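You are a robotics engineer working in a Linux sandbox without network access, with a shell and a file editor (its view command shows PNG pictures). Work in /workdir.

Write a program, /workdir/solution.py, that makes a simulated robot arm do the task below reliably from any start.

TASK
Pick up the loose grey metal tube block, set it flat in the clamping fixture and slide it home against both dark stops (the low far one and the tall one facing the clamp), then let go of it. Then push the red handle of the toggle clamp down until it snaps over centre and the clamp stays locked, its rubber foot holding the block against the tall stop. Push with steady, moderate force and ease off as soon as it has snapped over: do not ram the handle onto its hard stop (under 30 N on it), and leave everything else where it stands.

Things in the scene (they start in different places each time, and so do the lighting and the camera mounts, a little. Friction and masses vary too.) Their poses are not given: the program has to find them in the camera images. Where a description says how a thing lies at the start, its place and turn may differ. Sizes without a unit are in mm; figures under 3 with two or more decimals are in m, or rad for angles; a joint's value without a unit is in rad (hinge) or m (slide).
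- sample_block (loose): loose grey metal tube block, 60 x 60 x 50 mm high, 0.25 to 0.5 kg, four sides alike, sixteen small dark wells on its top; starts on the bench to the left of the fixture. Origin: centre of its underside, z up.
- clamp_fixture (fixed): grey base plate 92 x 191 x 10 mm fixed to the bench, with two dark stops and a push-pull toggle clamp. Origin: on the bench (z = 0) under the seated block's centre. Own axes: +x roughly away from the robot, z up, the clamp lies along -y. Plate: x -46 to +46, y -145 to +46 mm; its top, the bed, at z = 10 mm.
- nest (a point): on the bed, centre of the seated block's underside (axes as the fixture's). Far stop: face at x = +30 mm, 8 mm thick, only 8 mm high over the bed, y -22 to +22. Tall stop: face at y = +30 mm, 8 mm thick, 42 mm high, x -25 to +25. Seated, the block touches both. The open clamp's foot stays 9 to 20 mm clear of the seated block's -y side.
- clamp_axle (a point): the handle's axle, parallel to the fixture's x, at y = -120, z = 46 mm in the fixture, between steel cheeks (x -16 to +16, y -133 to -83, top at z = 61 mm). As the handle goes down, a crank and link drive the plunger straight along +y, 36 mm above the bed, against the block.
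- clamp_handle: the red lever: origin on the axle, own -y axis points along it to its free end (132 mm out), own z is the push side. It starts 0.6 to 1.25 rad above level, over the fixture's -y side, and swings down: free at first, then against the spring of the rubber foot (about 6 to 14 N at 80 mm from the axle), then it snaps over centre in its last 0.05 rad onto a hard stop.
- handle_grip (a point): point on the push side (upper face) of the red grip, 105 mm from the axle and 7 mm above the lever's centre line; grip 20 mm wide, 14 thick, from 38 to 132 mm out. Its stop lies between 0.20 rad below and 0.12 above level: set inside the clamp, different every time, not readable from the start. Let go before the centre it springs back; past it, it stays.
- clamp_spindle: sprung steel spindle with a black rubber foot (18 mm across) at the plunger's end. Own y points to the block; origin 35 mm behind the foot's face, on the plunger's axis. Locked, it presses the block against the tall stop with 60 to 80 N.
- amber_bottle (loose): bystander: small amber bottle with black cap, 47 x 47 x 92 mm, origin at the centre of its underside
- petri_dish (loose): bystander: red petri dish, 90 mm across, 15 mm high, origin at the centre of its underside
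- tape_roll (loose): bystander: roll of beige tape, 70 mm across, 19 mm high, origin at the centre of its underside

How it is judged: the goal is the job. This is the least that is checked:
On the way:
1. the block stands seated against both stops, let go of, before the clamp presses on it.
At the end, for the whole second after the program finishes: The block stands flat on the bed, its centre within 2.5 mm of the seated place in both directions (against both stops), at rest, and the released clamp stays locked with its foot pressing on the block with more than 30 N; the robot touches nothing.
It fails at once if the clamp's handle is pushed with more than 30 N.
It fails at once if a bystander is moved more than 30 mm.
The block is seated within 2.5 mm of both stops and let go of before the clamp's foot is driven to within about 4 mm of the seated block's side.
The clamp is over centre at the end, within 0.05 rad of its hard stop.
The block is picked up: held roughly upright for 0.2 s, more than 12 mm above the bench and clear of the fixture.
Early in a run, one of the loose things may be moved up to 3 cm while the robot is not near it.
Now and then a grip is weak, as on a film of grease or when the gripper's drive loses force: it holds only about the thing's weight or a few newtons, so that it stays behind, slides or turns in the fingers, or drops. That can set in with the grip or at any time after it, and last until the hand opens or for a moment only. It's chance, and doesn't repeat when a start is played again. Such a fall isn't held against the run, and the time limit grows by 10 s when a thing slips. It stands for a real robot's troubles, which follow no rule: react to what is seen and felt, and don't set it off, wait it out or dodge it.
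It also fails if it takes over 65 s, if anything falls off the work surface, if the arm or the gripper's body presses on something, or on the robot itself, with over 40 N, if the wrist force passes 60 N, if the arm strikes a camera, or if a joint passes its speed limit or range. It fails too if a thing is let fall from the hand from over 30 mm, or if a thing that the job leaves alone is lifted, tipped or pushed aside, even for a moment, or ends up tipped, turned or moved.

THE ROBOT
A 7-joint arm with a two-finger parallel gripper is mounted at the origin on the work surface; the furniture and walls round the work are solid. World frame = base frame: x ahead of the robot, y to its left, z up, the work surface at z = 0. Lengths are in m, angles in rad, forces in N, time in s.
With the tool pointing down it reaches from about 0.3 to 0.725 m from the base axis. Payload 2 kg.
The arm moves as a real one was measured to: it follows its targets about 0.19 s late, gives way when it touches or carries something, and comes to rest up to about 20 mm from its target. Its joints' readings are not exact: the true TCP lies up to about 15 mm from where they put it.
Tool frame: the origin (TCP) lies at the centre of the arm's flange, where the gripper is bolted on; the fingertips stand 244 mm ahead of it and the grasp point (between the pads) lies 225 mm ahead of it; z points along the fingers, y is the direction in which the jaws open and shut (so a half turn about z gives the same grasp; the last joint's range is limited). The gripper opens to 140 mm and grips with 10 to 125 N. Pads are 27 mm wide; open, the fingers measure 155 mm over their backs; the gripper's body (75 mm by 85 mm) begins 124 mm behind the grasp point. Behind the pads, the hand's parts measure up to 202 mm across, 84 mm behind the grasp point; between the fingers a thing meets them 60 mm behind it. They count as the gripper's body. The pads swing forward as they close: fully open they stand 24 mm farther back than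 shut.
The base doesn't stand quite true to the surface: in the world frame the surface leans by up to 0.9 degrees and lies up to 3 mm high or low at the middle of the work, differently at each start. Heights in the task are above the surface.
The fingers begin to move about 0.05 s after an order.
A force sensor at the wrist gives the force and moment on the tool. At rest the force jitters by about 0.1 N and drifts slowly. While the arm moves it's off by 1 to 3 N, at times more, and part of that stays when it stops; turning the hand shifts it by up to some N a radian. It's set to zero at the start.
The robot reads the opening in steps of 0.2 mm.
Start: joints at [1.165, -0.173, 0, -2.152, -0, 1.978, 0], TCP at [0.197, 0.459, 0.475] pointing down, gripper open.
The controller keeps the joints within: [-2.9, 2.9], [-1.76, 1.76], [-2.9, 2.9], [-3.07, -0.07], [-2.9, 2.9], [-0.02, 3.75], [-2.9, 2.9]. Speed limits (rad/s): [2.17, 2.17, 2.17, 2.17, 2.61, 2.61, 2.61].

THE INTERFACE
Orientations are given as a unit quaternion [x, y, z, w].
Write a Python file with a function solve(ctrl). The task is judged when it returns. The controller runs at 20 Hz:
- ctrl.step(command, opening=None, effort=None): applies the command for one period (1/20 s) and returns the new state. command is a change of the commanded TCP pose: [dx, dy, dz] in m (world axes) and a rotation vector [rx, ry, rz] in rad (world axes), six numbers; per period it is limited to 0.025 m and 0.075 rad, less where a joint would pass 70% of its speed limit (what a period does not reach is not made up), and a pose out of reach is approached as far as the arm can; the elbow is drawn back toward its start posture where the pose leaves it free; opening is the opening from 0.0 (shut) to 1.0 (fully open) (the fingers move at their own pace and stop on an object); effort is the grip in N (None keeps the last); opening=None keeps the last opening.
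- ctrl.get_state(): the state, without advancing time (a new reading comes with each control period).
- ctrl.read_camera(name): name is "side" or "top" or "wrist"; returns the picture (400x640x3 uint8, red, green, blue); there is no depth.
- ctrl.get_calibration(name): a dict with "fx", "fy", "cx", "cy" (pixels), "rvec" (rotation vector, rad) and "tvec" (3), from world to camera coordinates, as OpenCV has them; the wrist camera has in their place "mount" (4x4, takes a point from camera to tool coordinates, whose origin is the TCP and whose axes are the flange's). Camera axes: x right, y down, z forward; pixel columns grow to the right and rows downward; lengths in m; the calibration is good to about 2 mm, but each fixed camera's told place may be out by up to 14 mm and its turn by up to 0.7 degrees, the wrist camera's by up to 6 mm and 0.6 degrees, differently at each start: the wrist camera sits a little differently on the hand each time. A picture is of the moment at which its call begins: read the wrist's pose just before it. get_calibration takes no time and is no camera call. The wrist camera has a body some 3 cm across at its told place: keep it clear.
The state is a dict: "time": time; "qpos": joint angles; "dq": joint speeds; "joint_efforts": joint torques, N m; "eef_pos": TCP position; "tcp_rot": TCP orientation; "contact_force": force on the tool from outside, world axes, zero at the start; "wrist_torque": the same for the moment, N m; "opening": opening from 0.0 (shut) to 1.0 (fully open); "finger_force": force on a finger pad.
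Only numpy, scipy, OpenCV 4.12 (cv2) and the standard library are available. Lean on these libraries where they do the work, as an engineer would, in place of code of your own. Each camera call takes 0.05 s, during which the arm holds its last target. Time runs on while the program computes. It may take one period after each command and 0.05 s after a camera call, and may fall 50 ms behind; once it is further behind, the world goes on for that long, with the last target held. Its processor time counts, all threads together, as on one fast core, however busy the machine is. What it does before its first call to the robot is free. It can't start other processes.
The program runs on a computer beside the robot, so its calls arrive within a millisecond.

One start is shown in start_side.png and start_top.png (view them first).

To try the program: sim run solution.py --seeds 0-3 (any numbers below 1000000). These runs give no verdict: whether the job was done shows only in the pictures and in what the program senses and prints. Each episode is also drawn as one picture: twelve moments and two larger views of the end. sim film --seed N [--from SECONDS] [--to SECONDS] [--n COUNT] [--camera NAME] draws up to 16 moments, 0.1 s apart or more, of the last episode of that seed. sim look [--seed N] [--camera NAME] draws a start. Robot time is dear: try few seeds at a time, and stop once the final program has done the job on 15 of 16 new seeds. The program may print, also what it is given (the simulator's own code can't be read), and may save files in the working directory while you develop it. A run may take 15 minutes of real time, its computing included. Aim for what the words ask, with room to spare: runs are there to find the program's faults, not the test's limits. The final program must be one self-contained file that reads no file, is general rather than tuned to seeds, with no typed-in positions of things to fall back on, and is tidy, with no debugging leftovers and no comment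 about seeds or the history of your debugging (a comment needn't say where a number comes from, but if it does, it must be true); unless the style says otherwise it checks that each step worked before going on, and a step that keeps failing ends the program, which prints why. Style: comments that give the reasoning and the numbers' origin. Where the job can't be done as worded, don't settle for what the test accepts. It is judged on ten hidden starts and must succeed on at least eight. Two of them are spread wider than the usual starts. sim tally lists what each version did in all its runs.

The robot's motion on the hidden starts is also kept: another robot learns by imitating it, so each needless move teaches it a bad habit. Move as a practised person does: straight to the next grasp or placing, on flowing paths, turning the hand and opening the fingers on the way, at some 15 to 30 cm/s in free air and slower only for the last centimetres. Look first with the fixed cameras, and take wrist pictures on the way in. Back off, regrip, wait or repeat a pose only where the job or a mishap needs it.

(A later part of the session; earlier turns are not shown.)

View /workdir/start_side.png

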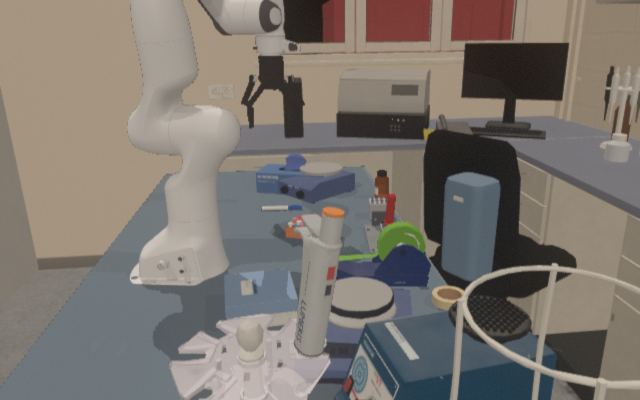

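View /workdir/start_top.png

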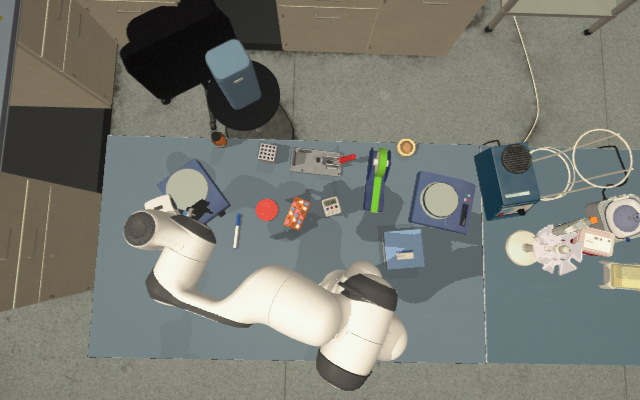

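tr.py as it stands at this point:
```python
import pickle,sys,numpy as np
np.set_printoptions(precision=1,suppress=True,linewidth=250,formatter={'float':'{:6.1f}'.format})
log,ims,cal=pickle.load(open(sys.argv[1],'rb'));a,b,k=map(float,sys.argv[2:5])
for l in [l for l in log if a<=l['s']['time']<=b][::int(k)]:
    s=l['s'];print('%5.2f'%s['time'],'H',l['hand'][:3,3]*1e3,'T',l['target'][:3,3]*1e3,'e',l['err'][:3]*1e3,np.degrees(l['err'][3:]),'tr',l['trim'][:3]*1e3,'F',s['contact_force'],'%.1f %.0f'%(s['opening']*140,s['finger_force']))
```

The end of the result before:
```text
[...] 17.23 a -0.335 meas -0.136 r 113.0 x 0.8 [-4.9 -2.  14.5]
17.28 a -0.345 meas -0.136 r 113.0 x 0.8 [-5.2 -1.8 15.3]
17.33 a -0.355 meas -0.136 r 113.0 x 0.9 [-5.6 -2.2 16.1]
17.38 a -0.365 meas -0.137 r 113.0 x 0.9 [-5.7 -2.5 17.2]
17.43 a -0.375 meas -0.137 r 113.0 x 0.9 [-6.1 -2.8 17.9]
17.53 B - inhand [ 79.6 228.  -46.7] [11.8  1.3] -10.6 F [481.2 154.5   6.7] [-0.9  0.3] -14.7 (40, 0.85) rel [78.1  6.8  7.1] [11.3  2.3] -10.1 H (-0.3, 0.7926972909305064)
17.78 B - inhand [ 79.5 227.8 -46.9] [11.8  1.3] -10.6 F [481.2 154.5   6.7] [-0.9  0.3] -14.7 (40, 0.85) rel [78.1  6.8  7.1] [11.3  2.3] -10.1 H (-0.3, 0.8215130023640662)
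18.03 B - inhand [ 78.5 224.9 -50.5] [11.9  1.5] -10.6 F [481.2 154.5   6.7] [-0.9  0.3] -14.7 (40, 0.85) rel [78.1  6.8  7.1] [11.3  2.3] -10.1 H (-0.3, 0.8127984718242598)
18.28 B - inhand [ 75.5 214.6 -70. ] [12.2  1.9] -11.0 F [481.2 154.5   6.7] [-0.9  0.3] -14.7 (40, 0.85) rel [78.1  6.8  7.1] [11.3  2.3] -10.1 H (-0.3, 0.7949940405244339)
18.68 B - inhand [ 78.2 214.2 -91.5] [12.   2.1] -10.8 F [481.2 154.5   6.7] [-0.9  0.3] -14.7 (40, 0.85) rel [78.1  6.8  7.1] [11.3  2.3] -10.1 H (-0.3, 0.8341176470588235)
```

```bash
cd /workdir; python3 tr.py d/run_0*.pkl 0 7 1
```

View /workdir/pics/film_3_0.png

```text
 0.33 H [ 197.1  458.9  248.3] T [ 201.8  455.5  246.7] e [   0.0   -0.0   -0.0] [  -0.0    0.0   -0.0] tr [   0.0   -0.0   -0.0] F [  -0.0    0.1   -0.1] 140.0 0
 0.43 H [ 197.3  458.6  248.1] T [ 211.2  448.7  243.5] e [   1.0   -0.6   -0.2] [   0.0   -0.0    0.0] tr [   0.1   -0.1   -0.0] F [  -0.3    0.2   -0.2] 117.6 0
 0.48 H [ 197.9  458.0  247.7] T [ 217.0  444.4  241.5] e [   2.2   -1.3   -0.4] [   0.1   -0.0    0.1] tr [   0.4   -0.2   -0.1] F [  -0.7    0.4   -0.3] 105.1 0
 0.53 H [ 199.3  456.6  246.9] T [ 224.1  439.3  239.1] e [   3.8   -2.0   -0.6] [   0.1   -0.1    0.3] tr [   0.8   -0.5   -0.2] F [  -1.4    1.2   -0.3] 92.6 0
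 0.58 H [ 202.1  454.0  245.4] T [ 232.3  433.4  236.3] e [   5.3   -2.5   -0.6] [   0.3   -0.3    0.5] tr [   1.5   -0.8   -0.2] F [  -2.3    1.1   -0.4] 88.2 0
 0.68 H [ 212.8  446.4  240.9] T [ 251.8  419.2  229.7] e [   6.0   -3.2   -0.0] [   0.4   -0.5    0.7] tr [   2.2   -1.2   -0.2] F [  -1.5    0.8   -0.0] 88.0 0
 0.73 H [ 219.6  441.9  238.4] T [ 261.5  412.2  226.3] e [   5.9   -3.5    0.2] [   0.5   -0.7    0.9] tr [   2.9   -1.6   -0.2] F [  -1.4    0.5   -0.1] 88.0 0
 0.78 H [ 227.9  436.8  235.6] T [ 271.3  405.1  223.0] e [   5.7   -4.3    0.2] [   0.5   -0.8    0.9] tr [   3.6   -2.1   -0.2] F [  -2.6    1.6    0.6] 88.0 0
 0.83 H [ 238.3  430.4  232.3] T [ 281.0  398.0  219.7] e [   4.4   -4.6    0.5] [   0.4   -0.8    0.9] tr [   4.1   -2.7   -0.1] F [  -2.1    0.8    0.6] 88.0 0
 0.93 H [ 262.0  414.6  224.9] T [ 300.9  384.6  216.3] e [  -0.2   -2.7    1.3] [   0.3   -0.8    0.9] tr [   4.1   -3.0    0.0] F [   0.6   -0.3   -1.3] 88.0 0
 0.98 H [ 272.6  406.7  221.7] T [ 310.9  378.0  215.4] e [  -1.5   -1.4    1.7] [   0.3   -0.9    1.1] tr [   3.9   -3.1    0.2] F [  -0.3   -0.3   -1.0] 88.0 0
 1.03 H [ 283.4  399.1  219.0] T [ 320.9  371.2  214.0] e [  -2.3   -0.8    1.8] [   0.3   -0.9    1.1] tr [   3.6   -3.2    0.5] F [  -0.3    0.9    0.3] 88.0 0
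 1.08 H [ 294.6  391.4  216.7] T [ 330.9  364.4  212.1] e [  -3.4   -0.1    1.9] [   0.2   -0.9    1.0] tr [   3.2   -3.3    0.7] F [  -0.4    0.8   -0.2] 88.0 0
 1.18 H [ 316.4  376.4  213.4] T [ 350.9  350.4  207.1] e [  -5.1    1.3    1.8] [   0.1   -0.8    1.0] tr [   2.6   -3.1    0.9] F [   1.2   -0.5   -0.3] 88.0 0
 1.23 H [ 325.3  369.7  212.2] T [ 360.9  343.4  204.7] e [  -4.6    1.6    1.4] [   0.0   -0.8    1.0] tr [   2.0   -2.9    1.1] F [  -0.1   -0.0   -0.5] 88.0 0
 1.28 H [ 334.1  363.4  211.1] T [ 370.9  336.4  202.1] e [  -3.2    0.9    0.5] [  -0.1   -0.8    0.9] tr [   1.7   -2.8    1.1] F [  -1.4    0.8    0.3] 88.0 0
 1.33 H [ 343.4  356.6  209.9] T [ 380.8  329.5  198.8] e [  -2.3    0.6   -0.5] [  -0.2   -0.7    0.8] tr [   1.4   -2.7    1.1] F [  -1.3    0.7   -0.0] 88.0 0
 1.43 H [ 362.3  342.0  206.6] T [ 399.5  316.3  187.8] e [  -1.1    1.2   -2.3] [  -0.4   -0.6    0.7] tr [   1.3   -2.6    0.8] F [   0.6   -0.9    0.0] 88.0 0
 1.48 H [ 370.7  335.1  204.6] T [ 407.8  310.4  180.2] e [  -0.1    1.6   -3.3] [  -0.5   -0.6    0.7] tr [   1.2   -2.4    0.4] F [  -0.4   -0.1    0.7] 88.0 0
 1.53 H [ 379.5  328.8  201.8] T [ 415.1  305.2  171.2] e [   0.9    1.0   -4.6] [  -0.7   -0.5    0.7] tr [   1.3   -2.3   -0.1] F [  -1.4    0.7    1.0] 88.0 0
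 1.58 H [ 388.9  322.5  197.6] T [ 421.2  301.0  161.1] e [   0.8    0.6   -5.8] [  -0.8   -0.3    0.6] tr [   1.4   -2.2   -0.8] F [  -0.1    0.7    1.6] 88.0 0
 1.68 H [ 406.7  309.9  183.9] T [ 429.0  295.3  137.8] e [  -0.1    1.4   -5.9] [  -0.9   -0.1    0.6] tr [   1.4   -2.0   -1.5] F [   0.4   -0.5    0.4] 88.0 0
 1.73 H [ 413.5  304.1  175.4] T [ 431.0  293.8  125.5] e [  -0.1    2.4   -5.7] [  -0.8   -0.1    0.6] tr [   1.4   -1.7   -2.2] F [   0.8   -0.3    0.7] 88.0 0
 1.78 H [ 419.7  299.7  165.9] T [ 432.0  293.0  113.7] e [  -0.3    2.5   -6.1] [  -0.6    0.1    0.5] tr [   1.4   -1.4   -3.0] F [  -0.9    0.1    1.6] 88.0 0
 1.83 H [ 425.3  295.9  154.5] T [ 432.4  292.7  103.1] e [  -1.4    3.0   -5.9] [  -0.4    0.4    0.3] tr [   1.2   -1.1   -3.7] F [   0.5   -0.2    1.2] 88.0 0
 1.93 H [ 431.5  290.6  127.8] T [ 431.9  292.8   85.1] e [  -2.0    4.2   -2.3] [   0.1    0.6    0.1] tr [   1.0   -0.6   -4.0] F [   1.2   -0.1   -0.3] 88.0 0
 1.98 H [ 432.4  288.6  115.0] T [ 431.6  292.9   77.6] e [  -1.4    5.1    0.0] [   0.5    0.5   -0.0] tr [   0.8    0.0   -4.0] F [   0.3   -0.8   -0.7] 88.0 0
 2.03 H [ 432.7  287.9  103.1] T [ 431.4  292.9   71.1] e [  -0.9    5.1    1.3] [   0.6    0.4   -0.1] tr [   0.7    0.7   -3.8] F [   0.7    0.3   -0.2] 88.0 0
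 2.08 H [ 432.5  287.9   91.9] T [ 431.3  292.9   65.7] e [  -0.6    5.0    3.0] [   0.7    0.4   -0.1] tr [   0.6    1.3   -3.4] F [  -0.2   -0.3   -0.7] 88.0 0
 2.18 H [ 431.3  288.6   73.0] T [ 430.8  293.4   58.1] e [   0.4    4.3    5.9] [   1.0    0.3   -0.2] tr [   0.7    1.8   -2.7] F [  -0.8    0.3   -1.4] 88.0 0
 2.23 H [ 430.7  289.1   66.0] T [ 430.4  293.7   56.2] e [   0.8    3.8    6.7] [   1.1    0.2   -0.2] tr [   0.8    2.2   -1.9] F [  -0.7    0.4   -1.1] 88.0 0
 2.28 H [ 430.4  290.1   60.6] T [ 430.2  293.8   54.8] e [   0.9    2.9    6.5] [   1.1    0.2   -0.3] tr [   0.9    2.6   -1.1] F [  -0.2    0.7   -0.6] 88.0 0
 2.33 H [ 430.1  291.3   56.5] T [ 430.1  293.9   54.1] e [   0.9    1.9    6.5] [   1.1    0.2   -0.3] tr [   1.0    2.8   -0.4] F [   0.0    0.8   -1.0] 88.0 0
 2.43 H [ 429.5  293.1   51.7] T [ 429.7  294.2   53.1] e [   1.0    0.5    5.7] [   1.0    0.2   -0.3] tr [   1.1    2.9    0.3] F [  -0.4    0.3   -0.9] 88.0 0
 2.48 H [ 429.3  293.7   50.9] T [ 429.7  294.2   53.1] e [   1.0    0.1    4.8] [   1.0    0.2   -0.3] tr [   1.3    2.9    0.9] F [  -0.4    0.0   -0.8] 88.0 0
 2.53 H [ 429.2  294.2   50.8] T [ 429.7  294.2   53.1] e [   0.9   -0.3    3.6] [   0.9    0.2   -0.3] tr [   1.4    2.9    1.3] F [  -0.9   -0.0    0.1] 88.0 0
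 2.58 H [ 429.4  294.7   50.9] T [ 429.7  294.2   53.1] e [   0.6   -0.7    3.0] [   0.9    0.2   -0.2] tr [   1.4    2.8    1.7] F [  -0.0    0.1   -0.1] 88.0 0
 2.63 H [ 429.5  295.0   50.9] T [ 429.7  294.2   53.1] e [   0.4   -0.9    2.6] [   0.8    0.2   -0.2] tr [   1.5    2.7    2.0] F [  -0.2    0.2   -0.1] 88.0 0
 2.68 H [ 429.5  295.1   50.9] T [ 429.7  294.2   53.1] e [   0.3   -1.0    2.4] [   0.8    0.2   -0.2] tr [   1.5    2.7    2.0] F [  -0.1   -0.0   -0.2] 88.0 0
 2.73 H [ 429.6  295.2   50.8] T [ 429.7  294.2   53.1] e [   0.1   -1.0    2.3] [   0.7    0.2   -0.2] tr [   1.5    2.7    2.0] F [  -0.1    0.1   -0.5] 78.0 0
 2.78 H [ 429.6  295.2   50.8] T [ 429.7  294.2   53.1] e [   0.1   -1.0    2.3] [   0.7    0.2   -0.2] tr [   1.5    2.7    2.0] F [   0.1    0.0   -0.6] 65.7 0
 2.83 H [ 430.7  295.9   52.0] T [ 429.7  294.2   53.1] e [  -1.0   -1.7    1.1] [   0.5    0.3   -0.1] tr [   1.5    2.7    2.0] F [   1.8    2.5   -2.0] 57.2 74
 2.88 H [ 431.2  296.1   52.7] T [ 429.7  294.2   53.1] e [  -1.5   -1.9    0.4] [   0.4    0.4   -0.1] tr [   1.5    2.7    2.0] F [  -0.0   -0.1   -3.8] 57.2 75
 2.93 H [ 430.8  295.8   51.9] T [ 429.7  294.2   53.1] e [  -1.1   -1.6    1.2] [   0.4    0.3   -0.1] tr [   1.5    2.7    2.0] F [   0.2    0.3   -4.4] 57.2 75
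 2.98 H [ 430.6  295.8   51.6] T [ 429.7  294.2   53.1] e [  -0.9   -1.6    1.4] [   0.4    0.2   -0.1] tr [   1.5    2.7    2.0] F [   0.1    0.1    0.5] 57.2 75
 3.03 H [ 430.6  295.8   51.6] T [ 429.7  294.2   53.1] e [  -0.9   -1.6    1.5] [   0.4    0.2   -0.1] tr [   1.5    2.7    2.0] F [  -0.1   -0.1    2.5] 57.2 75
 3.08 H [ 430.6  295.8   51.6] T [ 429.7  294.2   53.1] e [  -0.9   -1.6    1.4] [   0.4    0.2   -0.1] tr [   1.5    2.7    2.0] F [   0.2   -0.4    2.5] 57.2 75
 3.13 H [ 430.6  295.8   51.7] T [ 429.7  294.2   53.1] e [  -0.9   -1.6    1.4] [   0.4    0.2   -0.1] tr [   1.5    2.7    2.0] F [  -0.1   -0.2    2.2] 57.2 75
 3.23 H [ 430.7  295.7   51.7] T [ 429.7  294.2   59.1] e [  -1.0   -1.5    1.4] [   0.3    0.2   -0.0] tr [   1.4    2.5    2.2] F [   0.1   -0.5    2.1] 57.2 75
 3.28 H [ 430.7  295.8   51.7] T [ 429.7  294.2   63.6] e [  -1.0   -1.5    1.8] [   0.3    0.2   -0.0] tr [   1.2    2.3    2.4] F [   0.1   -0.6    1.1] 57.2 75
 3.33 H [ 430.8  295.8   51.9] T [ 429.7  294.2   69.6] e [  -1.1   -1.5    3.0] [   0.3    0.2    0.0] tr [   1.1    2.1    2.8] F [   0.0   -0.4   -1.9] 57.2 75
 3.38 H [ 430.8  295.9   52.0] T [ 429.7  294.1   77.1] e [  -1.1   -1.7    5.5] [   0.2    0.2    0.0] tr [   1.0    1.9    3.4] F [   0.1   -0.1   -4.4] 57.2 75
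 3.48 H [ 430.9  297.0   53.7] T [ 430.7  290.9   97.9] e [  -1.2   -2.8   12.0] [   0.1    0.2   -0.0] tr [   0.8    1.6    4.9] F [  -0.4    0.5   -5.1] 57.2 74
 3.53 H [ 431.0  297.7   55.9] T [ 431.9  287.0  106.8] e [  -1.2   -3.8   15.6] [  -0.0    0.3   -0.1] tr [   0.7    1.1    6.7] F [  -0.1    0.9   -6.9] 57.2 74
 3.58 H [ 430.6  297.9   60.1] T [ 433.6  281.6  113.8] e [  -0.5   -4.8   19.0] [  -0.0    0.1   -0.0] tr [   0.6    0.5    9.0] F [  -0.8    0.5   -7.3] 57.2 74
 3.63 H [ 430.3  297.5   67.0] T [ 435.8  274.5  119.2] e [   0.3   -6.2   20.9] [  -0.1   -0.1    0.1] tr [   0.7   -0.2   11.5] F [  -1.4    0.7   -7.7] 57.2 74
 3.73 H [ 432.5  294.1   86.8] T [ 441.9  255.1  125.5] e [   0.2   -9.5   17.9] [  -0.4   -0.3    0.1] tr [   0.7   -1.4   13.7] F [  -0.6    1.2   -4.6] 57.2 74
 3.78 H [ 434.7  290.9   97.3] T [ 445.6  243.5  126.1] e [  -0.4  -11.4   14.2] [  -0.7   -0.2    0.2] tr [   0.6   -2.7   15.4] F [  -0.4    1.6   -3.2] 57.2 75
 3.83 H [ 437.2  285.4  106.8] T [ 449.4  231.5  126.2] e [  -0.7  -13.0   10.3] [  -0.9   -0.1    0.2] tr [   0.6   -4.3   16.6] F [  -0.8    2.8   -3.0] 57.2 75
 3.88 H [ 440.3  276.8  115.1] T [ 453.1  219.6  126.2] e [  -0.9  -13.6    5.8] [  -1.0    0.0    0.1] tr [   0.4   -5.9   17.3] F [  -0.9    2.4   -3.4] 57.2 75
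 3.98 H [ 449.6  252.4  127.3] T [ 459.9  197.3  127.0] e [  -3.6  -10.2   -2.5] [  -1.0    0.1    0.1] tr [   0.0   -7.1   17.0] F [  -1.0    0.5   -2.3] 57.2 74
 4.03 H [ 454.8  239.1  131.0] T [ 462.8  187.5  127.4] e [  -5.4   -7.6   -5.3] [  -1.0    0.2    0.4] tr [  -0.6   -8.0   16.4] F [  -0.8    0.8   -2.6] 57.2 74
 4.08 H [ 459.6  225.6  133.2] T [ 465.5  178.8  127.7] e [  -6.8   -5.5   -6.8] [  -1.0    0.2    0.4] tr [  -1.4   -8.7   15.5] F [   0.0    0.2   -3.2] 57.2 74
 4.13 H [ 464.1  211.5  134.0] T [ 467.8  171.2  127.4] e [  -7.8   -2.6   -7.4] [  -0.9    0.2    0.4] tr [  -2.4   -9.0   14.7] F [   0.2   -1.4   -3.6] 57.2 74
 4.23 H [ 471.0  184.7  133.0] T [ 471.5  160.2  121.9] e [  -8.5    4.0   -5.9] [  -0.7    0.2    0.6] tr [  -3.4   -8.5   14.0] F [   0.7   -2.5   -3.8] 57.2 75
 4.28 H [ 472.8  173.9  131.8] T [ 472.8  156.9  116.7] e [  -7.8    6.6   -4.9] [  -0.6    0.1    0.7] tr [  -4.3   -7.7   13.4] F [   0.5   -1.4   -4.0] 57.2 74
 4.33 H [ 473.4  165.2  129.9] T [ 473.4  155.5  112.0] e [  -6.0    7.7   -4.3] [  -0.5   -0.1    0.7] tr [  -5.1   -6.8   12.9] F [  -0.0   -1.1   -3.6] 57.2 75
 4.38 H [ 472.5  158.2  127.3] T [ 473.6  155.0  109.1] e [  -3.2    8.9   -4.2] [  -0.4   -0.5    0.6] tr [  -5.5   -5.8   12.4] F [  -0.4   -1.1   -3.9] 57.2 75
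 4.48 H [ 468.3  149.9  120.8] T [ 473.9  154.9  109.0] e [   3.7    9.3   -4.4] [  -0.3   -1.1    0.5] tr [  -5.0   -4.6   11.8] F [  -0.3   -0.8   -4.6] 57.2 75
 4.53 H [ 466.0  148.4  117.8] T [ 474.1  154.9  108.9] e [   6.8    8.7   -4.3] [  -0.2   -1.2    0.5] tr [  -4.2   -3.6   11.3] F [  -0.4   -0.6   -5.2] 57.2 75
 4.58 H [ 463.9  148.1  115.5] T [ 474.2  154.8  108.9] e [   9.5    7.5   -4.3] [  -0.2   -1.4    0.4] tr [  -3.0   -2.7   10.8] F [  -0.7   -0.5   -5.2] 57.2 75
 4.63 H [ 462.4  148.6  114.0] T [ 474.2  154.8  108.9] e [  11.3    6.5   -4.1] [  -0.2   -1.4    0.3] tr [  -1.7   -1.9   10.3] F [  -1.0   -0.1   -5.1] 57.2 75
 4.73 H [ 461.8  151.2  112.8] T [ 474.2  154.8  108.8] e [  12.2    3.7   -3.8] [  -0.2   -1.3    0.0] tr [  -0.2   -1.5    9.8] F [  -0.4    0.1   -4.2] 57.2 75
 4.78 H [ 462.1  152.5  112.4] T [ 474.1  154.9  108.7] e [  12.0    2.3   -3.5] [  -0.2   -1.2   -0.1] tr [   1.2   -1.2    9.4] F [  -0.8    0.1   -4.7] 57.2 75
 4.83 H [ 462.4  153.7  112.1] T [ 474.1  154.9  108.7] e [  11.8    1.1   -3.2] [  -0.3   -1.0   -0.2] tr [   2.6   -1.1    9.0] F [  -0.7    0.3   -4.5] 57.2 75
 4.88 H [ 462.9  154.5  111.7] T [ 474.1  154.9  108.7] e [  11.3    0.3   -2.9] [  -0.3   -0.9   -0.3] tr [   4.0   -1.0    8.7] F [  -0.7    0.2   -4.3] 57.2 75
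 4.98 H [ 464.3  155.3  110.6] T [ 474.0  155.0  108.6] e [   9.9   -0.5   -1.8] [  -0.3   -0.7   -0.3] tr [   5.2   -1.1    8.5] F [  -0.5    0.4   -4.5] 57.2 75
 5.03 H [ 464.9  155.3  109.9] T [ 473.9  155.1  108.6] e [   9.2   -0.4   -1.2] [  -0.3   -0.7   -0.3] tr [   6.3   -1.1    8.3] F [  -0.6    0.2   -4.6] 57.2 75
 5.08 H [ 465.4  155.1  109.3] T [ 473.9  155.1  108.5] e [   8.6   -0.1   -0.6] [  -0.3   -0.6   -0.3] tr [   7.3   -1.1    8.3] F [  -0.7    0.1   -4.6] 57.2 75
 5.13 H [ 466.1  154.9  108.7] T [ 473.9  155.1  108.5] e [   7.9    0.1   -0.1] [  -0.3   -0.6   -0.2] tr [   8.3   -1.1    8.2] F [  -1.2   -0.1   -4.8] 57.2 75
 5.23 H [ 468.0  154.5  108.1] T [ 473.9  155.2  108.5] e [   6.0    0.5    0.5] [  -0.3   -0.5   -0.1] tr [   9.0   -1.1    8.3] F [  -0.6   -0.2   -4.2] 57.2 75
 5.28 H [ 469.0  154.4  107.9] T [ 473.9  155.2  108.4] e [   4.9    0.7    0.6] [  -0.3   -0.5   -0.1] tr [   9.6   -1.0    8.4] F [  -0.5   -0.1   -4.5] 57.2 75
 5.33 H [ 469.9  154.4  107.8] T [ 473.9  155.3  108.4] e [   4.0    0.8    0.7] [  -0.3   -0.5   -0.1] tr [  10.0   -0.9    8.5] F [  -0.7    0.1   -4.7] 57.2 75
 5.38 H [ 470.9  154.4  107.8] T [ 473.9  155.3  108.4] e [   3.0    0.8    0.7] [  -0.3   -0.4   -0.1] tr [  10.4   -0.8    8.5] F [  -0.5    0.4   -4.3] 57.2 75
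 5.48 H [ 472.6  154.5  107.8] T [ 473.9  155.3  108.3] e [   1.3    0.7    0.7] [  -0.3   -0.4   -0.0] tr [  10.6   -0.7    8.6] F [  -0.5    0.1   -4.4] 57.2 75
 5.53 H [ 473.3  154.7  107.8] T [ 474.0  155.3  106.8] e [   0.6    0.6    0.6] [  -0.3   -0.3   -0.0] tr [  10.6   -0.6    8.7] F [  -0.4   -0.1   -4.6] 57.2 75
 5.58 H [ 473.9  154.8  107.8] T [ 474.0  155.2  103.7] e [   0.0    0.5    0.5] [  -0.3   -0.3   -0.0] tr [  10.6   -0.6    8.8] F [  -0.6    0.1   -4.3] 57.2 75
 5.63 H [ 474.4  154.9  107.6] T [ 474.0  155.2   99.2] e [  -0.4    0.4    0.1] [  -0.3   -0.3   -0.0] tr [  10.6   -0.5    8.8] F [  -0.8    0.3   -4.1] 57.2 75
 5.73 H [ 475.5  155.1  105.9] T [ 474.1  155.3   84.0] e [  -1.5    0.2   -1.2] [  -0.3   -0.2   -0.0] tr [  10.4   -0.5    8.6] F [  -0.1   -0.1   -3.4] 57.2 75
 5.78 H [ 476.1  155.1  104.2] T [ 474.1  155.3   77.6] e [  -2.1    0.1   -2.6] [  -0.2   -0.2   -0.0] tr [  10.1   -0.5    8.3] F [  -1.1   -0.2   -3.3] 57.2 75
 5.83 H [ 477.4  155.2  101.4] T [ 474.1  155.3   72.4] e [  -3.3    0.0   -4.4] [  -0.2   -0.0   -0.1] tr [   9.7   -0.5    7.8] F [  -0.5    0.1   -3.0] 57.2 75
 5.88 H [ 479.0  155.2   96.9] T [ 474.1  155.3   68.2] e [  -4.9    0.1   -5.9] [  -0.1    0.1   -0.1] tr [   9.2   -0.5    7.1] F [  -0.1   -0.3   -2.5] 57.2 75
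 5.98 H [ 480.7  154.6   84.4] T [ 474.1  155.4   63.9] e [  -6.6    0.7   -5.4] [   0.2    0.2   -0.1] tr [   8.4   -0.4    6.4] F [   0.0    0.7   -4.0] 57.2 75
 6.03 H [ 480.5  154.1   77.8] T [ 474.1  155.5   62.3] e [  -6.4    1.2   -3.8] [   0.3    0.1   -0.1] tr [   7.6   -0.2    6.0] F [  -0.2    0.3   -4.8] 57.2 75
 6.08 H [ 480.2  153.6   71.9] T [ 474.0  155.5   61.6] e [  -6.1    1.8   -2.1] [   0.5   -0.0   -0.1] tr [   6.9   -0.0    5.7] F [  -0.4    0.8   -5.5] 57.2 75
 6.13 H [ 480.8  153.7   68.5] T [ 474.0  155.5   60.6] e [  -6.7    1.7   -1.7] [   0.6    0.0   -0.2] tr [   6.1    0.2    5.7] F [   1.1    1.1   -0.2] 57.2 75
 6.18 H [ 482.6  154.6   68.8] T [ 474.0  155.5   59.6] e [  -8.5    0.8   -4.2] [   0.5    0.4   -0.2] tr [   5.0    0.3    5.7] F [   0.2    0.5   -2.3] 57.2 75
 6.23 H [ 482.9  155.0   68.7] T [ 474.0  155.5   58.6] e [  -8.8    0.5   -5.7] [   0.4    0.5   -0.2] tr [   4.0    0.3    5.7] F [  -0.7   -0.5    0.8] 57.2 75
 6.33 H [ 483.3  155.4   68.5] T [ 475.3  156.2   59.2] e [  -9.3    0.1   -8.0] [   0.4    0.6   -0.3] tr [   4.0    0.3    5.7] F [  -1.3   -0.6    3.7] 57.2 76
 6.38 H [ 483.5  155.7   68.5] T [ 476.5  157.0   59.9] e [  -9.4   -0.1   -8.7] [   0.4    0.6   -0.3] tr [   4.0    0.3    5.7] F [  -1.2   -0.6    3.4] 57.2 76
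 6.43 H [ 483.6  155.8   68.5] T [ 477.7  157.7   60.5] e [  -9.2   -0.1   -9.1] [   0.3    0.7   -0.3] tr [   4.0    0.3    5.7] F [  -0.9   -0.8    2.4] 57.2 75
 6.48 H [ 483.7  156.0   68.5] T [ 478.9  158.4   60.9] e [  -8.7    0.1   -9.2] [   0.3    0.7   -0.3] tr [   4.0    0.3    5.7] F [  -0.7   -0.7    1.7] 57.2 75
 6.53 H [ 483.7  156.1   68.5] T [ 480.1  159.1   61.2] e [  -7.9    0.4   -9.0] [   0.3    0.7   -0.3] tr [   4.0    0.3    5.7] F [  -0.6   -0.9    1.4] 57.2 75
 6.58 H [ 483.7  156.4   68.6] T [ 481.4  159.8   61.4] e [  -6.9    0.8   -8.6] [   0.3    0.7   -0.3] tr [   4.0    0.3    5.7] F [  -0.5   -0.7    1.0] 57.2 75
 6.63 H [ 483.7  156.6   68.6] T [ 482.6  160.5   61.6] e [  -5.7    1.2   -8.2] [   0.3    0.7   -0.3] tr [   4.0    0.3    5.7] F [  -0.5   -0.5    0.7] 57.2 75
 6.68 H [ 483.7  157.0   68.6] T [ 483.8  161.2   61.7] e [  -4.5    1.6   -7.8] [   0.3    0.7   -0.4] tr [   4.0    0.3    5.7] F [  -0.2   -0.6    0.6] 57.2 75
 6.78 H [ 483.7  157.5   68.6] T [ 485.0  162.0   61.7] e [  -2.2    2.4   -7.2] [   0.2    0.7   -0.4] tr [   4.0    0.3    5.7] F [  -1.4   -1.8    1.7] 57.2 75
 6.83 H [ 483.7  157.5   68.6] T [ 486.2  162.5   62.0] e [  -1.2    3.0   -7.1] [   0.2    0.7   -0.4] tr [   4.0    0.3    5.7] F [  -1.6   -1.2    1.2] 57.2 75
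 6.88 H [ 483.8  157.5   68.6] T [ 487.4  163.1   62.2] e [  -0.3    3.5   -7.0] [   0.2    0.7   -0.4] tr [   4.0    0.3    5.7] F [  -2.2   -1.4    1.5] 57.2 75
 6.93 H [ 483.9  157.5   68.6] T [ 488.6  163.7   62.4] e [   0.5    4.1   -6.8] [   0.2    0.7   -0.4] tr [   4.0    0.3    5.7] F [  -2.7   -2.0    2.2] 57.2 75
 6.98 H [ 484.2  157.5   68.6] T [ 489.7  164.2   62.8] e [   1.3    4.7   -6.7] [   0.2    0.7   -0.4] tr [   4.0    0.3    5.7] F [  -2.9   -2.3    1.9] 57.2 75
```

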